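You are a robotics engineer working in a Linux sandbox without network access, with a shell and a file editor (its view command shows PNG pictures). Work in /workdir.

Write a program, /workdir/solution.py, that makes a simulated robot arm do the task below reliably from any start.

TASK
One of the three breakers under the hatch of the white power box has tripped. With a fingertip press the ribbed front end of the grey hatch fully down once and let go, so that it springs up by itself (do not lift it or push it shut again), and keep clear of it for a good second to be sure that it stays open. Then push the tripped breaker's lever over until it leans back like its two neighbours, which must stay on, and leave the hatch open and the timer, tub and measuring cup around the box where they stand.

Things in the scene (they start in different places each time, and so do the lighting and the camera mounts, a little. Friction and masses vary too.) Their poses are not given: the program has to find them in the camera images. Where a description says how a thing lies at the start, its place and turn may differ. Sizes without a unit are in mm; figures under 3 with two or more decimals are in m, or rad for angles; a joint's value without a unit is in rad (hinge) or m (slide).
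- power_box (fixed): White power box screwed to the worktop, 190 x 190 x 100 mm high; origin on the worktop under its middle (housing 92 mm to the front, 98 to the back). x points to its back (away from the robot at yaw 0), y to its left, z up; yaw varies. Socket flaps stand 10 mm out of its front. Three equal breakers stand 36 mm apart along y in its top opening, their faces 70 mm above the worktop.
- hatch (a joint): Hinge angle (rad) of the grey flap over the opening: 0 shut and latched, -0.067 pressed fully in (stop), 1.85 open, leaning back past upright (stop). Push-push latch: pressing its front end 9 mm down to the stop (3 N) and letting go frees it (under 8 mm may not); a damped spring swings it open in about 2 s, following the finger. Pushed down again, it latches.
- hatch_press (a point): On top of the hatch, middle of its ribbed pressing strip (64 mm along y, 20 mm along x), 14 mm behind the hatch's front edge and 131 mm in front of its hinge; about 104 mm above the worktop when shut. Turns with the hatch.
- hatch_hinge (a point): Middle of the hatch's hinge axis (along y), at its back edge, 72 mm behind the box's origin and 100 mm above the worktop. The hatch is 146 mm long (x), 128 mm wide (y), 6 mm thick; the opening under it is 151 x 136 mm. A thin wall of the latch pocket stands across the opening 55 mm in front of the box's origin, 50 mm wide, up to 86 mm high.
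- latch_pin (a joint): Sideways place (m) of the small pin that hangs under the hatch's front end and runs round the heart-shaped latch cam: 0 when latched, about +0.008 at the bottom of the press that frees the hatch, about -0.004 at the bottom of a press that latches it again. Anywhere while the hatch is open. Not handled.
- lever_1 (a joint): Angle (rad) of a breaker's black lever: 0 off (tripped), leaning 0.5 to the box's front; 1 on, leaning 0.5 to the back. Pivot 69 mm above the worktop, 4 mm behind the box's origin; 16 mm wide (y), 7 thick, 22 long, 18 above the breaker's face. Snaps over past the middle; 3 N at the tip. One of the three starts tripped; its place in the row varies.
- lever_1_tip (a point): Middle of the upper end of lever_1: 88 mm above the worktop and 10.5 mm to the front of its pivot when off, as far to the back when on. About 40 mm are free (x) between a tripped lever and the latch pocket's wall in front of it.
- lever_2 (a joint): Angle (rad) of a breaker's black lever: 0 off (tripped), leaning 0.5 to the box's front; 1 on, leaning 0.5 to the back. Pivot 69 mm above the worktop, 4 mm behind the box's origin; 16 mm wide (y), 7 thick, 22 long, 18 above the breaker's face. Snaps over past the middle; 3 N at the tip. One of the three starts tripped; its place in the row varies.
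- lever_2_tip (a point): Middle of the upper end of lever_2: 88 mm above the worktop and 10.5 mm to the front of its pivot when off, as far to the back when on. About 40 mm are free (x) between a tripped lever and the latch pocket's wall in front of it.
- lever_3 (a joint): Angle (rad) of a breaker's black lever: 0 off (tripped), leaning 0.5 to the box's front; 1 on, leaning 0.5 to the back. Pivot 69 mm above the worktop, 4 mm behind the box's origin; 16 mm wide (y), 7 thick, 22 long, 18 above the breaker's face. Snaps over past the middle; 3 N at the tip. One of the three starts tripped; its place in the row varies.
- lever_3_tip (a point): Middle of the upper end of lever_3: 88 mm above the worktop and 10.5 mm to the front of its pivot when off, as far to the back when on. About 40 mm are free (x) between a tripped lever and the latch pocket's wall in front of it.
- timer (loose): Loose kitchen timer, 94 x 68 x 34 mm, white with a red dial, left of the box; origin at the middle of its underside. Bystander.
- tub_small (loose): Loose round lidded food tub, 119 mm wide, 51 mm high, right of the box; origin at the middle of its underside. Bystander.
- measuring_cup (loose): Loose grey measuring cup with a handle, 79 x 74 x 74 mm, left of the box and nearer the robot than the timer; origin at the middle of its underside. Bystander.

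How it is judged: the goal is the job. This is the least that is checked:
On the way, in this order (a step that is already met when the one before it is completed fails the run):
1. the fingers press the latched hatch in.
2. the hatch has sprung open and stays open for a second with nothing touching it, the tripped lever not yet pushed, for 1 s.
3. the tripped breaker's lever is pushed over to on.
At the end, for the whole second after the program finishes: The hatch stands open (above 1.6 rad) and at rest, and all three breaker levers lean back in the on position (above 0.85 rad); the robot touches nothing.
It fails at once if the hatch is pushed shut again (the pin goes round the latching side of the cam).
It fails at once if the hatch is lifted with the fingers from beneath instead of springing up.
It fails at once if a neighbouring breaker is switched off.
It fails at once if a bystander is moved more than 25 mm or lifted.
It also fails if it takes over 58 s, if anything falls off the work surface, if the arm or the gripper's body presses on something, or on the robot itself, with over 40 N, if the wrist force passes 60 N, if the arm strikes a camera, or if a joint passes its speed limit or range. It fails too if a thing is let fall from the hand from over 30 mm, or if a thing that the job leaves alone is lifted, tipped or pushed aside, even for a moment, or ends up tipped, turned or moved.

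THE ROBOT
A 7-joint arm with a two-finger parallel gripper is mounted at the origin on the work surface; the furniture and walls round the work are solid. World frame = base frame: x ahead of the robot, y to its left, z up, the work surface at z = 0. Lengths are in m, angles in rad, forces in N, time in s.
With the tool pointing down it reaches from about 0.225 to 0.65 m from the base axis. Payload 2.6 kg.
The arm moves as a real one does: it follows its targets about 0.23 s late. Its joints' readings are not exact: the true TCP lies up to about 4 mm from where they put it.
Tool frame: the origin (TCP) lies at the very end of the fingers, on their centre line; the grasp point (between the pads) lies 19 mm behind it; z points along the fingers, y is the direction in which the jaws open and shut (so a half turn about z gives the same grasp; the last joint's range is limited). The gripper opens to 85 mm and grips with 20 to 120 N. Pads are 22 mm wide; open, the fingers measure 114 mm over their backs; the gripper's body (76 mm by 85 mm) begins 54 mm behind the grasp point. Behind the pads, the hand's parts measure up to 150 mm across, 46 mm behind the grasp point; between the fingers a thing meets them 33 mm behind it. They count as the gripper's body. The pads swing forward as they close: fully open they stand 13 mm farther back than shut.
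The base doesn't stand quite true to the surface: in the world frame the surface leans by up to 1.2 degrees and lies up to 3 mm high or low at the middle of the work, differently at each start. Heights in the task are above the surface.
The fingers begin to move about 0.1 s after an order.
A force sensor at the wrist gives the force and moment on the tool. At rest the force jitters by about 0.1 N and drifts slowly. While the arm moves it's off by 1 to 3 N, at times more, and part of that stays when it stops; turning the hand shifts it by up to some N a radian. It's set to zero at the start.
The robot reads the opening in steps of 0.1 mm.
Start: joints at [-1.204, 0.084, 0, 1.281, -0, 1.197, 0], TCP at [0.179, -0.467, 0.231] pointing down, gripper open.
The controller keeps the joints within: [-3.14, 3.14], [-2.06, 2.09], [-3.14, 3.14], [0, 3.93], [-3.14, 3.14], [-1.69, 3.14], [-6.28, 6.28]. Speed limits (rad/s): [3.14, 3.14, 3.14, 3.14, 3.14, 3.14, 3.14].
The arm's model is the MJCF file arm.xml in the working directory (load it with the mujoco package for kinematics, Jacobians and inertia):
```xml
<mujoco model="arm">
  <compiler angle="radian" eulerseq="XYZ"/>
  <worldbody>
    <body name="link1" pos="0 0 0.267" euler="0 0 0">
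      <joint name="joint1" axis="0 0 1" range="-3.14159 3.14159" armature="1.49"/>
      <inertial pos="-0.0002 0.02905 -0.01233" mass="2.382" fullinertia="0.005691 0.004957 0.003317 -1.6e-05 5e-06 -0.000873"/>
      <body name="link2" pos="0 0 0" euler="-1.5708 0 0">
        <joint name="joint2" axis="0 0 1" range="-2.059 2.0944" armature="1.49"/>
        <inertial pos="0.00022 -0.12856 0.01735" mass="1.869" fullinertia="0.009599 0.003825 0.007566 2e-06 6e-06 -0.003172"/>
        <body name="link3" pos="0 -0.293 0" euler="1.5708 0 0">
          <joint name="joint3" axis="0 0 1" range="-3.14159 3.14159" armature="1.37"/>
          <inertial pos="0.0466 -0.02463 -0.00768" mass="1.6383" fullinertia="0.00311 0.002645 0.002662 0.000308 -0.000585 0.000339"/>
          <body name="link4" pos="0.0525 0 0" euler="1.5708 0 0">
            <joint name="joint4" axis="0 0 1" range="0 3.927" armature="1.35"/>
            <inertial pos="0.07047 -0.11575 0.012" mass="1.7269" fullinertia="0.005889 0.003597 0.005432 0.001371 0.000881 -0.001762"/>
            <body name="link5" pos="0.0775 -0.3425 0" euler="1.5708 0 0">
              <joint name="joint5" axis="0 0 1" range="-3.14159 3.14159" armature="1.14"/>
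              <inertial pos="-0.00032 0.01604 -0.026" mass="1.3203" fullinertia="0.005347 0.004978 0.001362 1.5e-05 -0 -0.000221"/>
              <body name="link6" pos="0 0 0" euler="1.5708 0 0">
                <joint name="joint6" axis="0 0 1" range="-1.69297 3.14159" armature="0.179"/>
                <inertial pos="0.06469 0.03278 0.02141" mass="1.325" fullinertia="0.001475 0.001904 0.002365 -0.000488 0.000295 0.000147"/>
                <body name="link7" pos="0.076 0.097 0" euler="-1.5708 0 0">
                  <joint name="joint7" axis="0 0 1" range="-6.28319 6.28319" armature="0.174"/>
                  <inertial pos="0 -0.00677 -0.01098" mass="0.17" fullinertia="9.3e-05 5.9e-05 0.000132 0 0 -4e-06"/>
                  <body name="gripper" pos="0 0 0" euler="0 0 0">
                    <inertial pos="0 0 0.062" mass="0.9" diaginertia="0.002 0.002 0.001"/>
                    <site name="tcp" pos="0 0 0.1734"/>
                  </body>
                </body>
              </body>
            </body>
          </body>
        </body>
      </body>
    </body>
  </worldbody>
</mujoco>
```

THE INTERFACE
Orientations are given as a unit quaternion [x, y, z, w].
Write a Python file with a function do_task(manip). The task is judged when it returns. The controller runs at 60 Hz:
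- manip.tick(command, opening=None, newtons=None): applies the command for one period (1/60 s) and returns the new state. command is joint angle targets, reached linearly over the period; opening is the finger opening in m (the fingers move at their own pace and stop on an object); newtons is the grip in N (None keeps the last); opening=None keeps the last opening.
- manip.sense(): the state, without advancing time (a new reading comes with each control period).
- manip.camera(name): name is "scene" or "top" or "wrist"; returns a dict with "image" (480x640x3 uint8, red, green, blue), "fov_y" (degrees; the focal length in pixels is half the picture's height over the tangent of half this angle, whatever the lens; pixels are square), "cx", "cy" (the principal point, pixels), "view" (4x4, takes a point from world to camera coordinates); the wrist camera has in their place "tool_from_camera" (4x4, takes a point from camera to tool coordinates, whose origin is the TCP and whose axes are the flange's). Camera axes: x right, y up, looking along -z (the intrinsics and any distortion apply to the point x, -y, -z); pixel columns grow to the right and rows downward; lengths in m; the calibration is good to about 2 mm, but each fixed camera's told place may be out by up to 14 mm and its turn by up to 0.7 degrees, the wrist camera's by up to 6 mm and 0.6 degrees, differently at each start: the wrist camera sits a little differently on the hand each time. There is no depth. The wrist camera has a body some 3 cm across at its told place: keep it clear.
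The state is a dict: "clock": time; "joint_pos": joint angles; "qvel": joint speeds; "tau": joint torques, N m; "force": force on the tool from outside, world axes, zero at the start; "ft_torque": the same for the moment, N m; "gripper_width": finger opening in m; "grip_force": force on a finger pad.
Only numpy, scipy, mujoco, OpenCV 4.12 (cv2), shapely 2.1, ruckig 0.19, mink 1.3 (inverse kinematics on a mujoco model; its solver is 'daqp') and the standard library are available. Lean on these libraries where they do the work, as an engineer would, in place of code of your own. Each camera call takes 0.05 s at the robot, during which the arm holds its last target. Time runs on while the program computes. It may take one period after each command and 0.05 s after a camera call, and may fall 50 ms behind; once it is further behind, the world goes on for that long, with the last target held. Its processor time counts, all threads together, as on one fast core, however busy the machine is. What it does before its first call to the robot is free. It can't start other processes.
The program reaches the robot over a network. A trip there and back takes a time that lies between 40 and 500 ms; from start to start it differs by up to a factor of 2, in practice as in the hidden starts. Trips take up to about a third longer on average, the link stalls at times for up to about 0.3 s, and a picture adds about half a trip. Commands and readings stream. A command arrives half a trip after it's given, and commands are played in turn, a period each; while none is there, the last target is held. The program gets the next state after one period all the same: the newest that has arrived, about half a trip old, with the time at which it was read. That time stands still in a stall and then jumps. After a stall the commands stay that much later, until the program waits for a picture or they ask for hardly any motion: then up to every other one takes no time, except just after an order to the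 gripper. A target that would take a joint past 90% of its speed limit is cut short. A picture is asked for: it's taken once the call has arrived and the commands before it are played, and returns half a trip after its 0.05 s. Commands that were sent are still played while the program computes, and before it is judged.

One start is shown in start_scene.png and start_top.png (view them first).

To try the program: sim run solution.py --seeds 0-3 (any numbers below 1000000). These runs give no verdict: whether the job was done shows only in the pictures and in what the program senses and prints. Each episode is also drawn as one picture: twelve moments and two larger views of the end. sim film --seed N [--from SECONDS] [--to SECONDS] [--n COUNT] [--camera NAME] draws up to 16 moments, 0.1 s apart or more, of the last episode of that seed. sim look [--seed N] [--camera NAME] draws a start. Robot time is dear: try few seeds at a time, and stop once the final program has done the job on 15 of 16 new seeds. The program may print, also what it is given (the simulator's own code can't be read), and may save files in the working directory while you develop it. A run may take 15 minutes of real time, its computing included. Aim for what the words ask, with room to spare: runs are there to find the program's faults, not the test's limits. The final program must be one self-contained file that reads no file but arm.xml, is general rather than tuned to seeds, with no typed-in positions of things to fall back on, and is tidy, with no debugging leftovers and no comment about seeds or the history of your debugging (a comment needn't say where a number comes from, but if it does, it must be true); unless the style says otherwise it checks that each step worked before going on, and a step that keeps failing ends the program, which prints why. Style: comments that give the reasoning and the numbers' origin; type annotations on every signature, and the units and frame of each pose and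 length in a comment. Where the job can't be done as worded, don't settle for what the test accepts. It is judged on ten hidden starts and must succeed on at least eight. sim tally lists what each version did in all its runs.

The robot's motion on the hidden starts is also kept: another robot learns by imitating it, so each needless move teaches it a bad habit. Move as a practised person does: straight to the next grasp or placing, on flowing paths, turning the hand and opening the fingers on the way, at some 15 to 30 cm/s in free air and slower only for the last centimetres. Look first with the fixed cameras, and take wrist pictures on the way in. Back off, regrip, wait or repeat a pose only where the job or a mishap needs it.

View /workdir/start_scene.png

View /workdir/start_top.png

```bash
cd /workdir; ls -la; sim --help; sim run --help; sim look --help; sim film --help; nproc; python -V
```

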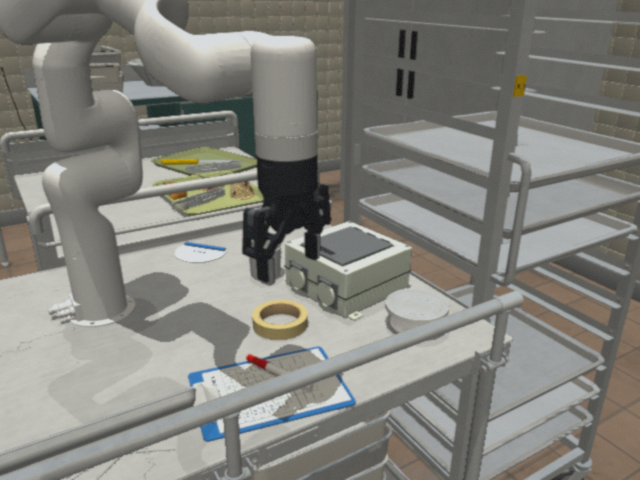

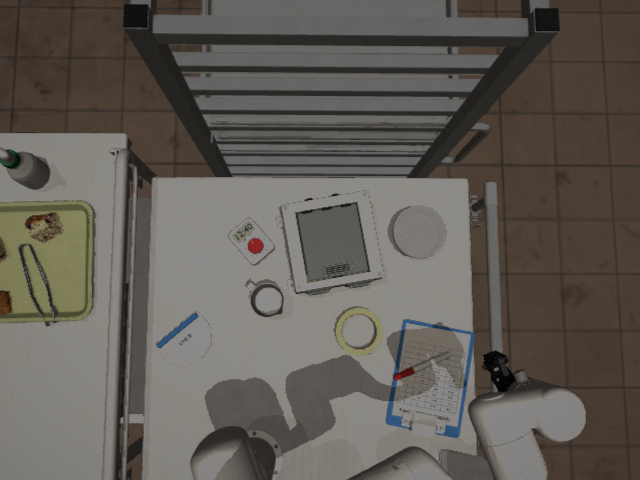

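```text
total 828
drwxr-xr-x  3 agent agent   4096 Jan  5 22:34 .
drwxr-xr-x 23 root  root    4096 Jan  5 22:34 ..
-rw-r--r--  1 agent agent   2454 Jan  1  1970 arm.xml
drwxr-xr-x  2 agent agent   4096 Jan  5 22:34 pics
-rw-r--r--  1 agent agent 450559 Jan  1  1970 start_scene.png
-rw-r--r--  1 agent agent 378438 Jan  1  1970 start_top.png
usage: sim [-h] {run,look,film,tally} ...

positional arguments:
  {run,look,film,tally}

options:
  -h, --help            show this help message and exit
usage: sim run [-h] [--seeds SEEDS] [--film] program

positional arguments:
  program

options:
  -h, --help     show this help message and exit
  --seeds SEEDS
  --film
usage: sim look [-h] [--seed SEED] [--camera CAMERA]

options:
  -h, --help       show this help message and exit
  --seed SEED
  --camera CAMERA
usage: sim film [-h] [--seed SEED] [--from START] [--to STOP] [--n N]
                [--camera CAMERA]

options:
  -h, --help       show this help message and exit
  --seed SEED
  --from START
  --to STOP
  --n N
  --camera CAMERA
4
Python 3.13.15
```

```bash
cd /workdir; for s in 1 2 3 4 5 6; do sim look --seed $s --camera top; done; sim look --seed 1 --camera wrist; sim look --seed 1; ls pics; sim tally
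```

```text
picture: /workdir/pics/look_1.png
picture: /workdir/pics/look_2.png
picture: /workdir/pics/look_3.png
picture: /workdir/pics/look_4.png
picture: /workdir/pics/look_5.png
picture: /workdir/pics/look_6.png
picture: /workdir/pics/look_7.png
picture: /workdir/pics/look_8.png
look_1.png
look_2.png
look_3.png
look_4.png
look_5.png
look_6.png
look_7.png
look_8.png
no runs yet
```

```bash
cd /workdir; python -c "
import cv2,numpy as np
I=[cv2.imread(f'pics/look_{i}.png') for i in range(1,9)]
print([i.shape for i in I])
I=[cv2.resize(i,(640,480)) for i in I]+[np.zeros((480,640,3),np.uint8)]
cv2.imwrite('m.png',np.vstack([np.hstack(I[k:k+3]) for k in (0,3,6)]))"
```

View /workdir/m.png

```text
[(480, 640, 3), (480, 640, 3), (480, 640, 3), (480, 640, 3), (480, 640, 3), (480, 640, 3), (480, 640, 3), (480, 640, 3)]
```

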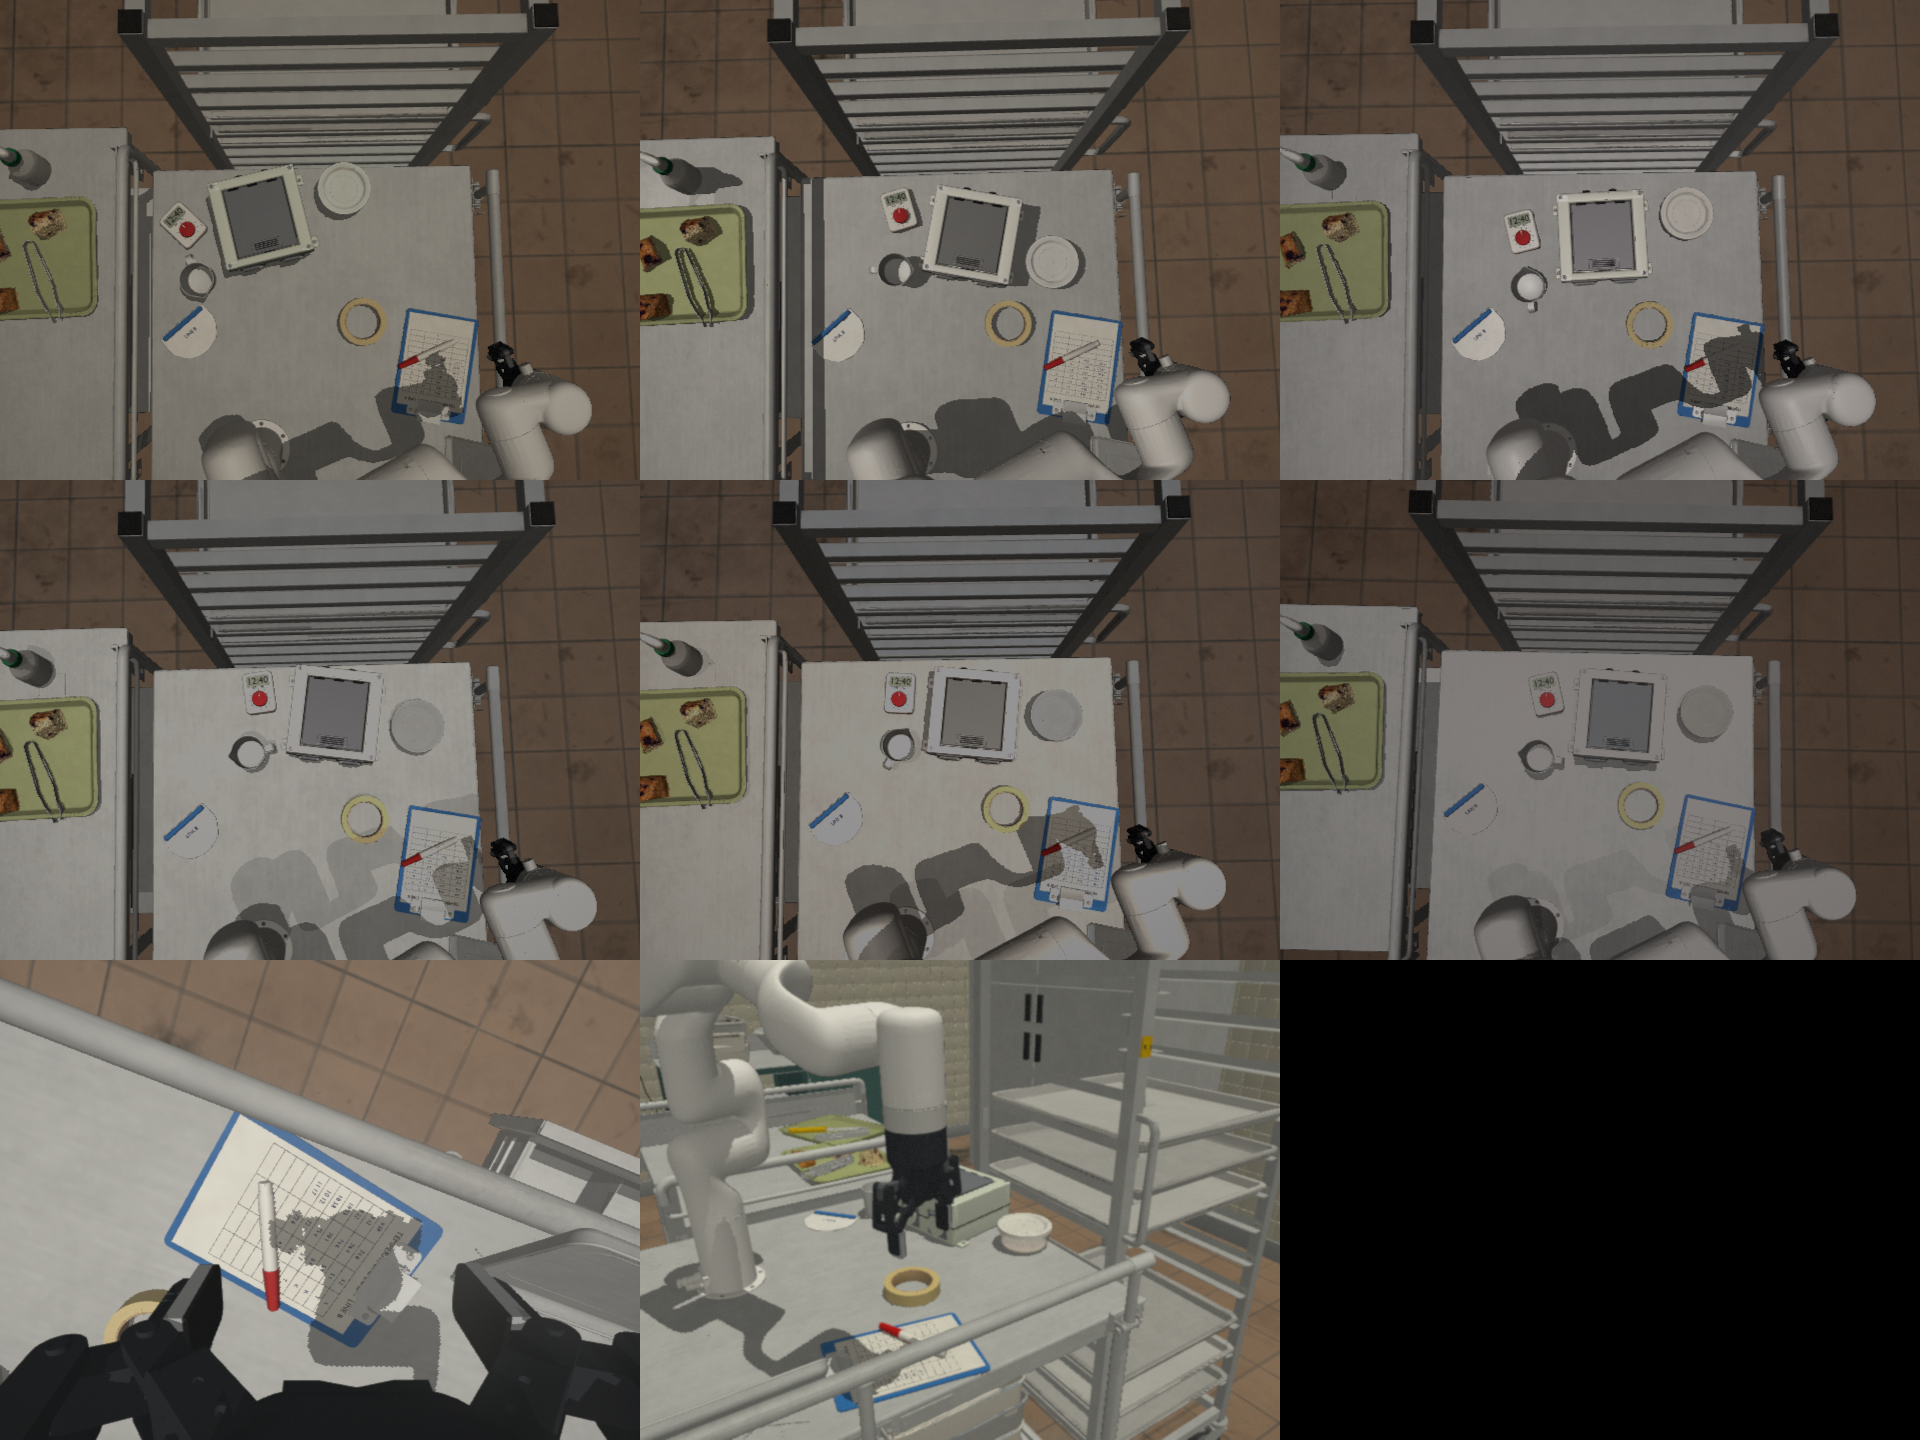

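```bash
cd /workdir; mkdir -p d; cat > probe.py <<'E'
import pickle,numpy as np,time
def do_task(manip):
    np.set_printoptions(precision=4,suppress=True)
    s=manip.sense(); print(s)
    o={}
    for n in ("top","scene","wrist"):
        c=manip.camera(n); o[n]=c
        print(n,{k:v for k,v in c.items() if k!='image'},manip.sense()['clock'])
    pickle.dump(o,open(f'd/start_{int(time.time()*1000)%10**8}.pkl','wb'))
E
sim run probe.py --seeds 0-1; ls d
```

```text
seed 0: ran (1.67 s)
  peaks (forces smoothed over 0.04 s; joint_speed as a share of its limit): {'wrist_N': 0.03, 'joint_speed': 0.0}
  printed:
    {'clock': 0.0, 'joint_pos': array([-1.204 ,  0.0838,  0.    ,  1.2809,  0.    ,  1.1971,  0.    ]), 'qvel': array([-0.0011, -0.0008, -0.001 , -0.0005,  0.0006,  0.0024,  0.0004]), 'tau': array([ -0.0814, -21.517 ,  -0.098 ,  16.2519,   0.0757,  -1.6464,
             0.005 ]), 'force': array([0., 0., 0.]), 'ft_torque': array([-0.0016, -0.001 , -0.0024]), 'grip_force': 0.0, 'gripper_width': 0.08536500000000001}
    top {'fov_y': 42.808023038318474, 'cx': 312.1887399400583, 'cy': 237.68299194190968, 'view': array([[-0.003 , -0.9999, -0.0099, -0.0948],
           [ 0.9938, -0.0041,  0.1112, -0.498 ],
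           [-0.1112, -0.0095,  0.9937, -1.3546],
           [ 0.    ,  0.    ,  0.    ,  1.    ]])} 0.1
    scene {'fov_y': 45.757642623778196, 'cx': 331.2053803010139, 'cy': 242.63632849957014, 'view': array([[ 0.8321, -0.5531, -0.0421, -0.4534],
           [ 0.246 ,  0.2998,  0.9217, -0.1654],
           [-0.4972, -0.7773,  0.3855, -1.1427],
           [ 0.    ,  0.    ,  0.    ,  1.    ]])} 0.225
    wrist {'fov_y': 63.783309039017006, 'cx': 313.6268936728948, 'cy': 236.50590489070282, 'tool_from_camera': array([[ 0.0004,  0.9638,  0.2666,  0.0676],
           [ 1.    , -0.0003, -0.0003, -0.0134],
           [-0.0002,  0.2666, -0.9638, -0.1427],
           [ 0.    ,  0.    ,  0.    ,  1.    ]])} 0.35
seed 1: ran (1.73 s)
  peaks (forces smoothed over 0.04 s; joint_speed as a share of its limit): {'wrist_N': 0.02, 'joint_speed': 0.0}
  printed:
    {'clock': 0.0, 'joint_pos': array([-1.204 ,  0.0838,  0.    ,  1.2809,  0.    ,  1.1971, -0.    ]), 'qvel': array([-0.0013,  0.0001,  0.0014,  0.0016,  0.0004,  0.0013,  0.0007]), 'tau': array([  0.3462, -21.6159,   0.2925,  16.2379,   0.1032,  -1.6334,
             0.0049]), 'force': array([0., 0., 0.]), 'ft_torque': array([ 0.0024, -0.0054,  0.0016]), 'grip_force': 0.0, 'gripper_width': 0.08536500000000001}
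    top {'fov_y': 42.808023038318474, 'cx': 312.1887399400583, 'cy': 237.68299194190968, 'view': array([[-0.019 , -0.9998,  0.0011, -0.095 ],
           [ 0.9973, -0.0188,  0.0713, -0.4563],
           [-0.0713,  0.0025,  0.9975, -1.3597],
           [ 0.    ,  0.    ,  0.    ,  1.    ]])} 0.1083
    scene {'fov_y': 45.757642623778196, 'cx': 331.2053803010139, 'cy': 242.63632849957014, 'view': array([[ 0.8353, -0.5495, -0.0171, -0.4722],
           [ 0.2347,  0.3284,  0.9149, -0.1606],
           [-0.4971, -0.7682,  0.4033, -1.1128],
           [ 0.    ,  0.    ,  0.    ,  1.    ]])} 0.25
    wrist {'fov_y': 63.783309039017006, 'cx': 313.6268936728948, 'cy': 236.50590489070282, 'tool_from_camera': array([[ 0.0004,  0.9638,  0.2666,  0.0676],
           [ 1.    , -0.0003, -0.0003, -0.0134],
           [-0.0002,  0.2666, -0.9638, -0.1427],
           [ 0.    ,  0.    ,  0.    ,  1.    ]])} 0.4083
2 run
start_88652531.pkl
start_88653064.pkl
```

```bash
cd /workdir; python -c "
import cv2,numpy as np
P=[(1,260,220),(2,332,235),(5,333,232),(6,340,235)]
I=[cv2.resize(cv2.imread(f'pics/look_{i}.png')[y-65:y+65,x-65:x+65],None,fx=4,fy=4,interpolation=cv2.INTER_CUBIC) for i,x,y in P]
cv2.imwrite('m.png',np.vstack([np.hstack(I[:2]),np.hstack(I[2:])]))
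w=cv2.imread('pics/look_7.png')[280:480,120:560]
cv2.imwrite('m2.png',cv2.resize((255*(w/255.)**.6).astype('uint8'),None,fx=3.5,fy=3.5,interpolation=cv2.INTER_CUBIC))"
```

View /workdir/m.png

View /workdir/m2.png

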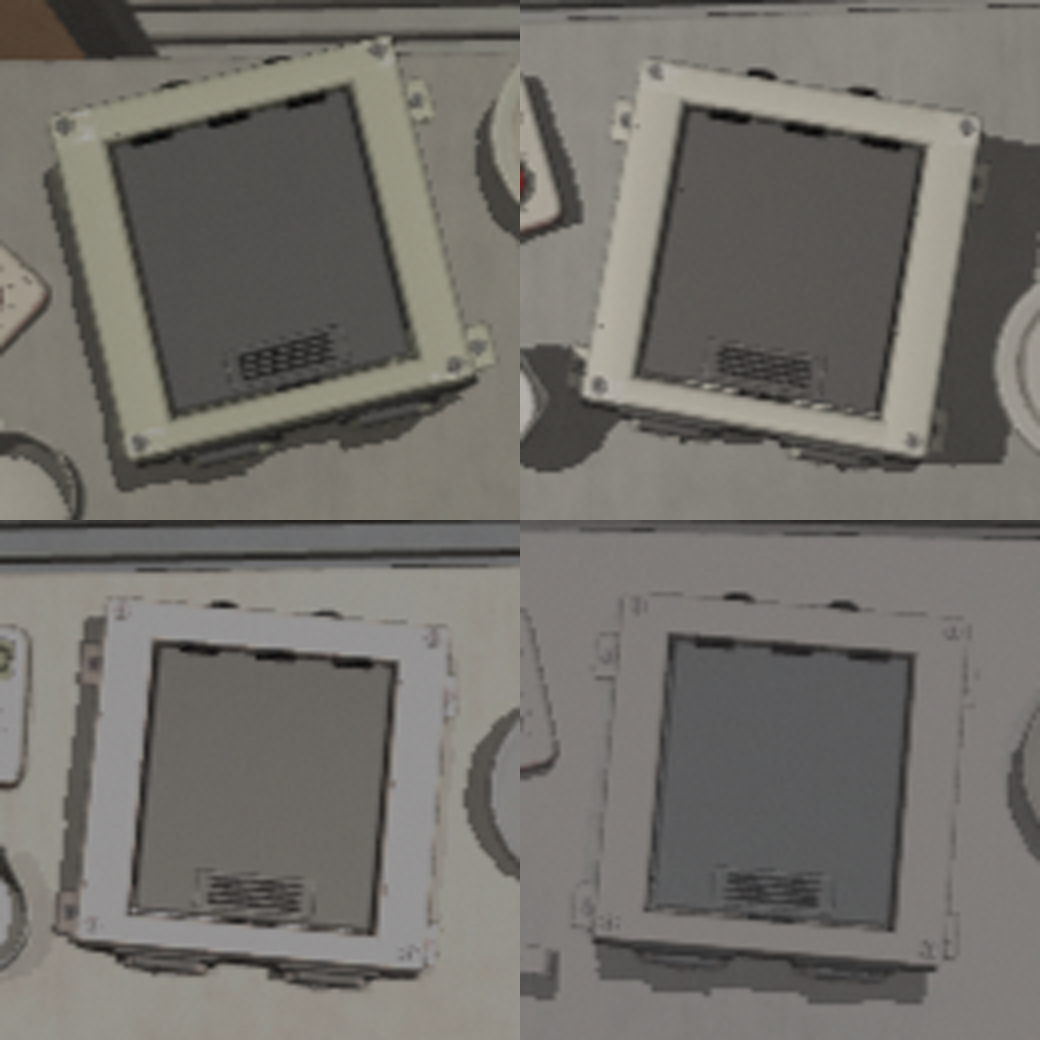

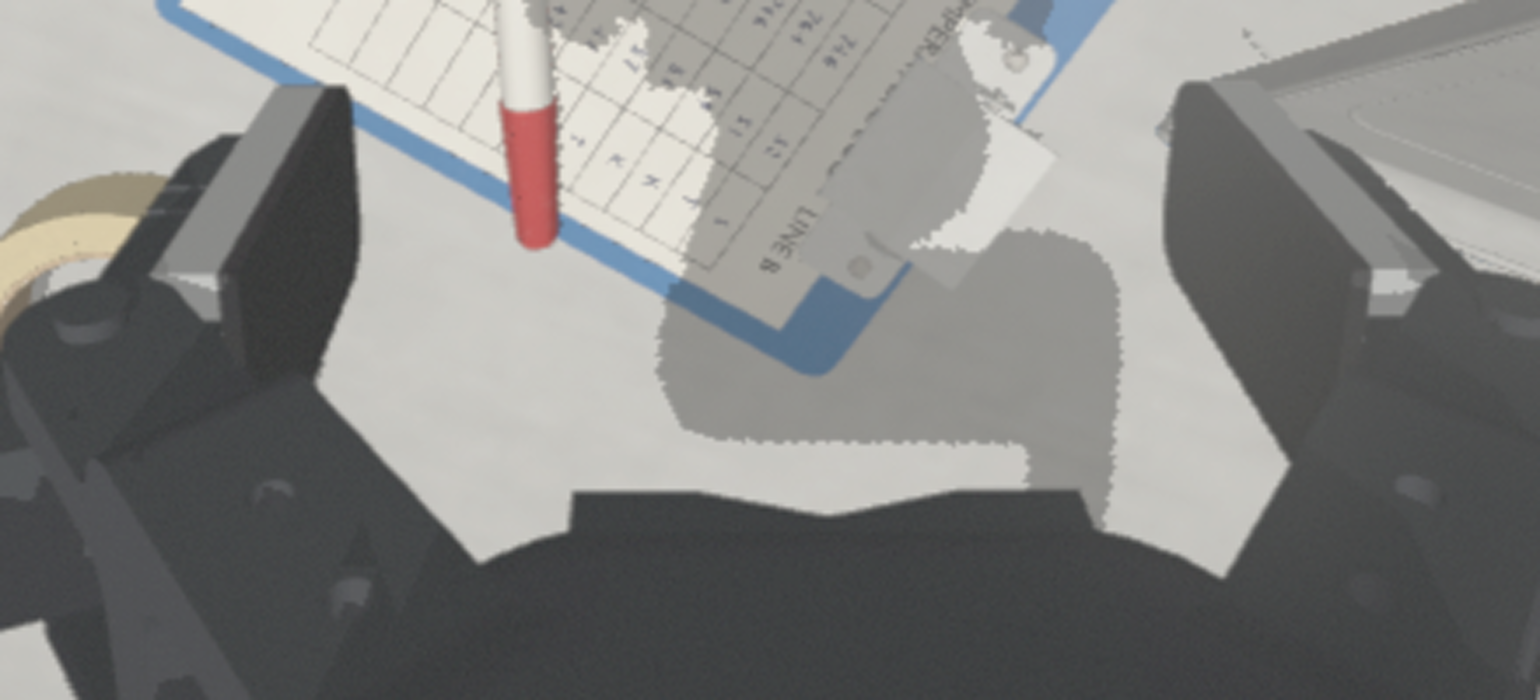

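```bash
cd /workdir; for s in $(seq 0 23); do p=$(sim look --seed $s --camera wrist | cut -d' ' -f2); mv $p d/w$s.png;  p=$(sim look --seed $s --camera top | cut -d' ' -f2); mv $p d/t$s.png; done; python -c "
import cv2,numpy as np
I=[cv2.imread(f'd/w{i}.png')[260:480,100:580] for i in range(24)]
cv2.imwrite('m.png',np.vstack([np.hstack(I[k:k+4]) for k in range(0,24,4)]))
import pickle,glob
c=pickle.load(open(glob.glob('d/start*')[0],'rb'))['wrist']
T=np.linalg.inv(c['tool_from_camera']);f=240/np.tan(np.radians(c['fov_y']/2))
for p in [(.011,-.0427,-.013),(.011,.0427,-.013),(-.011,-.0427,-.013),(-.011,.0427,-.013),(.011,0,0)]:
  q=T@np.r_[p,1];print(c['cx']+f*q[0]/-q[2],c['cy']-f*q[1]/-q[2])
"
```

View /workdir/m.png

```text
232.71173957666838 291.4112861780897
467.86994301744744 291.47643383832906
235.941847650668 345.2505914699386
461.64865030038413 345.3039383334136
347.28357822346976 278.1725378364094
```

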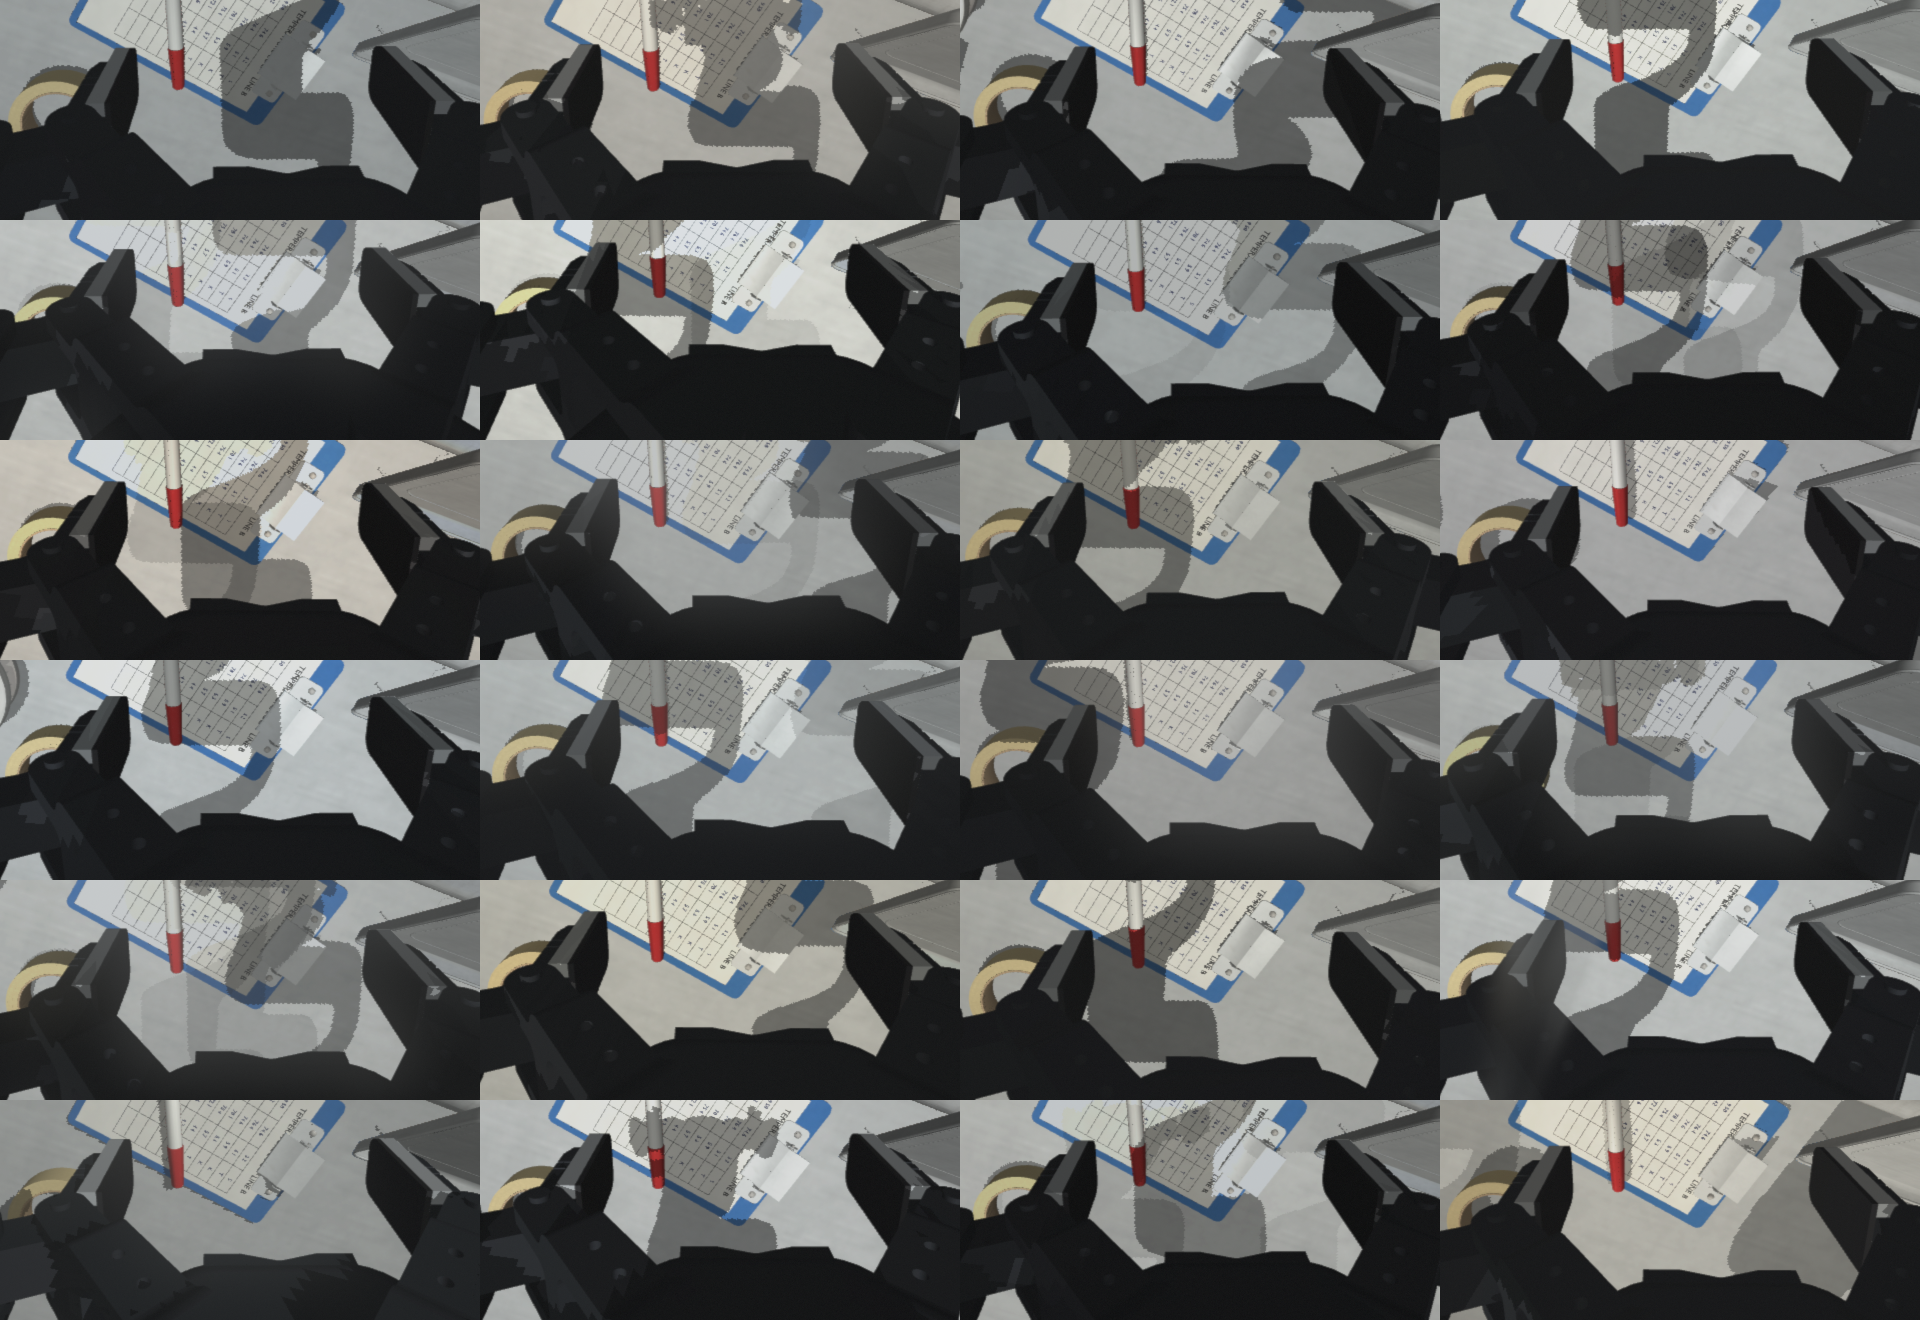

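```bash
cd /workdir; cat > base.py <<'E'
from __future__ import annotations
from dataclasses import dataclass
from typing import Any, Callable
import cv2, mink, mujoco, numpy as np, ruckig
from scipy.interpolate import BPoly
from scipy.ndimage import map_coordinates, gaussian_filter1d
from scipy.optimize import least_squares
from scipy.spatial.transform import Rotation, Slerp
cv2.setNumThreads(1)
DT=1/60
def pose(R,p):
    T=np.eye(4);T[:3,:3]=R;T[:3,3]=p;return T
def apply(T,p): return np.asarray(p)@T[:3,:3].T+T[:3,3]
class View:
    def __init__(s,shot,world_from_camera):
        s.grey=cv2.cvtColor(shot['image'],cv2.COLOR_RGB2GRAY).astype(np.float32)
        s.f=240/np.tan(np.radians(shot['fov_y']/2)); s.c=np.array([shot['cx'],shot['cy']]); s.pose=world_from_camera
    def project(s,p):
        q=(np.asarray(p)-s.pose[:3,3])@s.pose[:3,:3]
        return s.c+s.f*q[...,:2]*[1,-1]/-q[...,2:]
    def sample(s,px): return map_coordinates(s.grey,[px[...,1],px[...,0]],order=1,mode='nearest')
def find_box(v):
    cell=.003
    xs=np.arange(.15,.8,cell);ys=np.arange(-.45,.45,cell)
    X,Y=np.meshgrid(xs,ys,indexing='ij')
    plan=np.log(v.sample(v.project(np.dstack([X,Y,np.full_like(X,.1)])))+10)
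    k=np.arange(-38,39)*cell;U,V=np.meshgrid(k,k,indexing='ij');best=(-1,)
    for yaw in np.radians(np.arange(-44,45,2)):
        x=U*np.cos(yaw)+V*np.sin(yaw);y=-U*np.sin(yaw)+V*np.cos(yaw)
        out=np.maximum(abs(x)-.0755,abs(y)-.068)
        t=np.clip(out/cell+.5,0,1).astype(np.float32)
        r=cv2.matchTemplate(plan,t,cv2.TM_CCOEFF_NORMED,mask=(out<.014).astype(np.float32))
        _,sc,_,(j,i)=cv2.minMaxLoc(np.nan_to_num(r,posinf=0,neginf=0))
        if sc>best[0]:best=(sc,xs[i+38],ys[j+38],yaw)
    return best
class Arm:
    def __init__(s,manip):
        s.m=manip; s.model=mujoco.MjModel.from_xml_path('arm.xml')
        s.cfg=mink.Configuration(s.model); s.fkc=mink.Configuration(s.model)
        s.task=mink.FrameTask('tcp','site',1.,.3); s.post=mink.PostureTask(s.model,cost=[0,0,3e-3,0,0,0,0]); s.post.set_target(np.zeros(7))
        s.state=manip.sense(); s.cfg.update(np.array(s.state['joint_pos'])); s.target=s.fk(s.cfg.q); s.log=[]
    def fk(s,q):
        s.fkc.update(np.array(q)); return s.fkc.get_transform_frame_to_world('tcp','site').as_matrix()
    def step(s,T):
        s.task.set_target(mink.SE3.from_matrix(T))
        for _ in range(2): s.cfg.integrate_inplace(mink.solve_ik(s.cfg,[s.task,s.post],DT,'daqp',damping=1e-6),DT)
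        s.target=T; s.state=s.m.tick(s.cfg.q,opening=0.,newtons=40.)
        s.log.append(np.r_[s.state['clock'],T[:3,3],s.fk(s.state['joint_pos'])[:3,3],s.state['force'],s.state['gripper_width']])
    def move(s,pts,R,v,a=.6,stop=None):
        c=BPoly(np.array([s.target[:3,3],*pts])[:,None,:],[0,1]);u=np.linspace(0,1,200)
        L=np.r_[0,np.cumsum(np.linalg.norm(np.diff(c(u),axis=0),axis=1))]
        sl=Slerp([0,1],Rotation.from_matrix([s.target[:3,:3],R]))
        i=ruckig.InputParameter(1);i.target_position=[L[-1]];i.current_position=[0];i.max_velocity=[v];i.max_acceleration=[a];i.max_jerk=[5]
        tr=ruckig.Trajectory(1);ruckig.Ruckig(1).calculate(i,tr)
        for t in np.arange(DT,tr.duration+DT,DT):
            d=tr.at_time(min(t,tr.duration))[0][0]
            s.step(pose(sl(np.clip(d/L[-1],0,1)).as_matrix(),c(np.interp(d,L,u))))
            if stop and stop():return True
    def hold(s,t):
        for _ in range(round(t/DT)): s.step(s.target)
E
cat > t1.py <<'E'
from base import *
import pickle,glob,time
c=pickle.load(open(sorted(glob.glob('d/start*'))[0],'rb'))['top']
for i in range(24):
    c['image']=cv2.imread(f'd/t{i}.png')[...,::-1].copy();t=time.time()
    b=find_box(View(c,np.linalg.inv(c['view'])));print(i,np.round(b,3),round(time.time()-t,2))
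E
python t1.py
cat base.py > probe.py; cat >> probe.py <<'E'
import pickle,time
def do_task(manip):
    a=Arm(manip);S=[]
    def shot(n):
        c=manip.camera('wrist');st=manip.sense();S.append((n,c,a.fk(st['joint_pos']),st))
    shot('start')
    c=manip.camera('top');sc,x,y,yaw=find_box(View(c,np.linalg.inv(c['view'])))
    B=pose(Rotation.from_euler('z',yaw).as_matrix(),[x,y,0]);print(sc,x,y,yaw)
    R=B[:3,:3]@Rotation.from_euler('y',-12,degrees=True).as_matrix()@np.diag([1,-1,-1])
    a.move([apply(B,[-.09,0,.26]),apply(B,[-.06,0,.15])],R,.28);shot('h0');a.hold(.5);shot('hover')
    a.move([apply(B,[-.052,0,.118])],R,.1);a.hold(.4);f0=a.state['force'].copy()
    a.move([apply(B,[-.052,0,.088])],R,.006,stop=lambda:(a.state['force']-f0)[2]>7);a.hold(.4);shot('pressed')
    a.move([apply(B,[-.052,0,.135]),apply(B,[-.12,0,.15])],R,.2,1.)
    for k in range(8): a.hold(.3);shot(f'o{k}')
    pickle.dump((S,B,np.array(a.log)),open('d/p0.pkl','wb'))
E
```

```text
0 [ 0.921  0.438 -0.135 -0.279] 0.38
1 [0.891 0.495 0.006 0.209] 0.34
2 [ 0.885  0.456 -0.144 -0.209] 0.34
3 [ 0.82   0.453 -0.123  0.035] 0.34
4 [ 0.811  0.459 -0.15  -0.14 ] 0.34
5 [ 0.748  0.459 -0.15  -0.105] 0.33
6 [ 0.823  0.453 -0.162 -0.105] 0.33
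7 [ 0.851  0.48  -0.054 -0.14 ] 0.33
8 [ 0.677  0.456 -0.042  0.14 ] 0.33
9 [ 0.707  0.486 -0.15   0.105] 0.34
10 [ 0.892  0.492 -0.129 -0.175] 0.33
11 [ 0.931  0.447  0.    -0.279] 0.33
12 [ 0.862  0.45  -0.114 -0.209] 0.33
13 [ 0.933  0.501 -0.03  -0.105] 0.32
14 [ 0.913  0.426 -0.123  0.175] 0.33
15 [ 0.707  0.468 -0.153 -0.035] 0.33
16 [ 0.806  0.471 -0.159 -0.105] 0.35
17 [ 0.888  0.492 -0.126 -0.07 ] 0.35
18 [ 0.877  0.465 -0.102 -0.209] 0.34
19 [ 0.887  0.456 -0.093 -0.209] 0.35
20 [ 0.889  0.441 -0.123  0.   ] 0.33
21 [ 0.886  0.468 -0.063 -0.244] 0.34
22 [ 0.8    0.45  -0.06   0.035] 0.34
23 [ 0.894  0.48  -0.006 -0.244] 0.35
```

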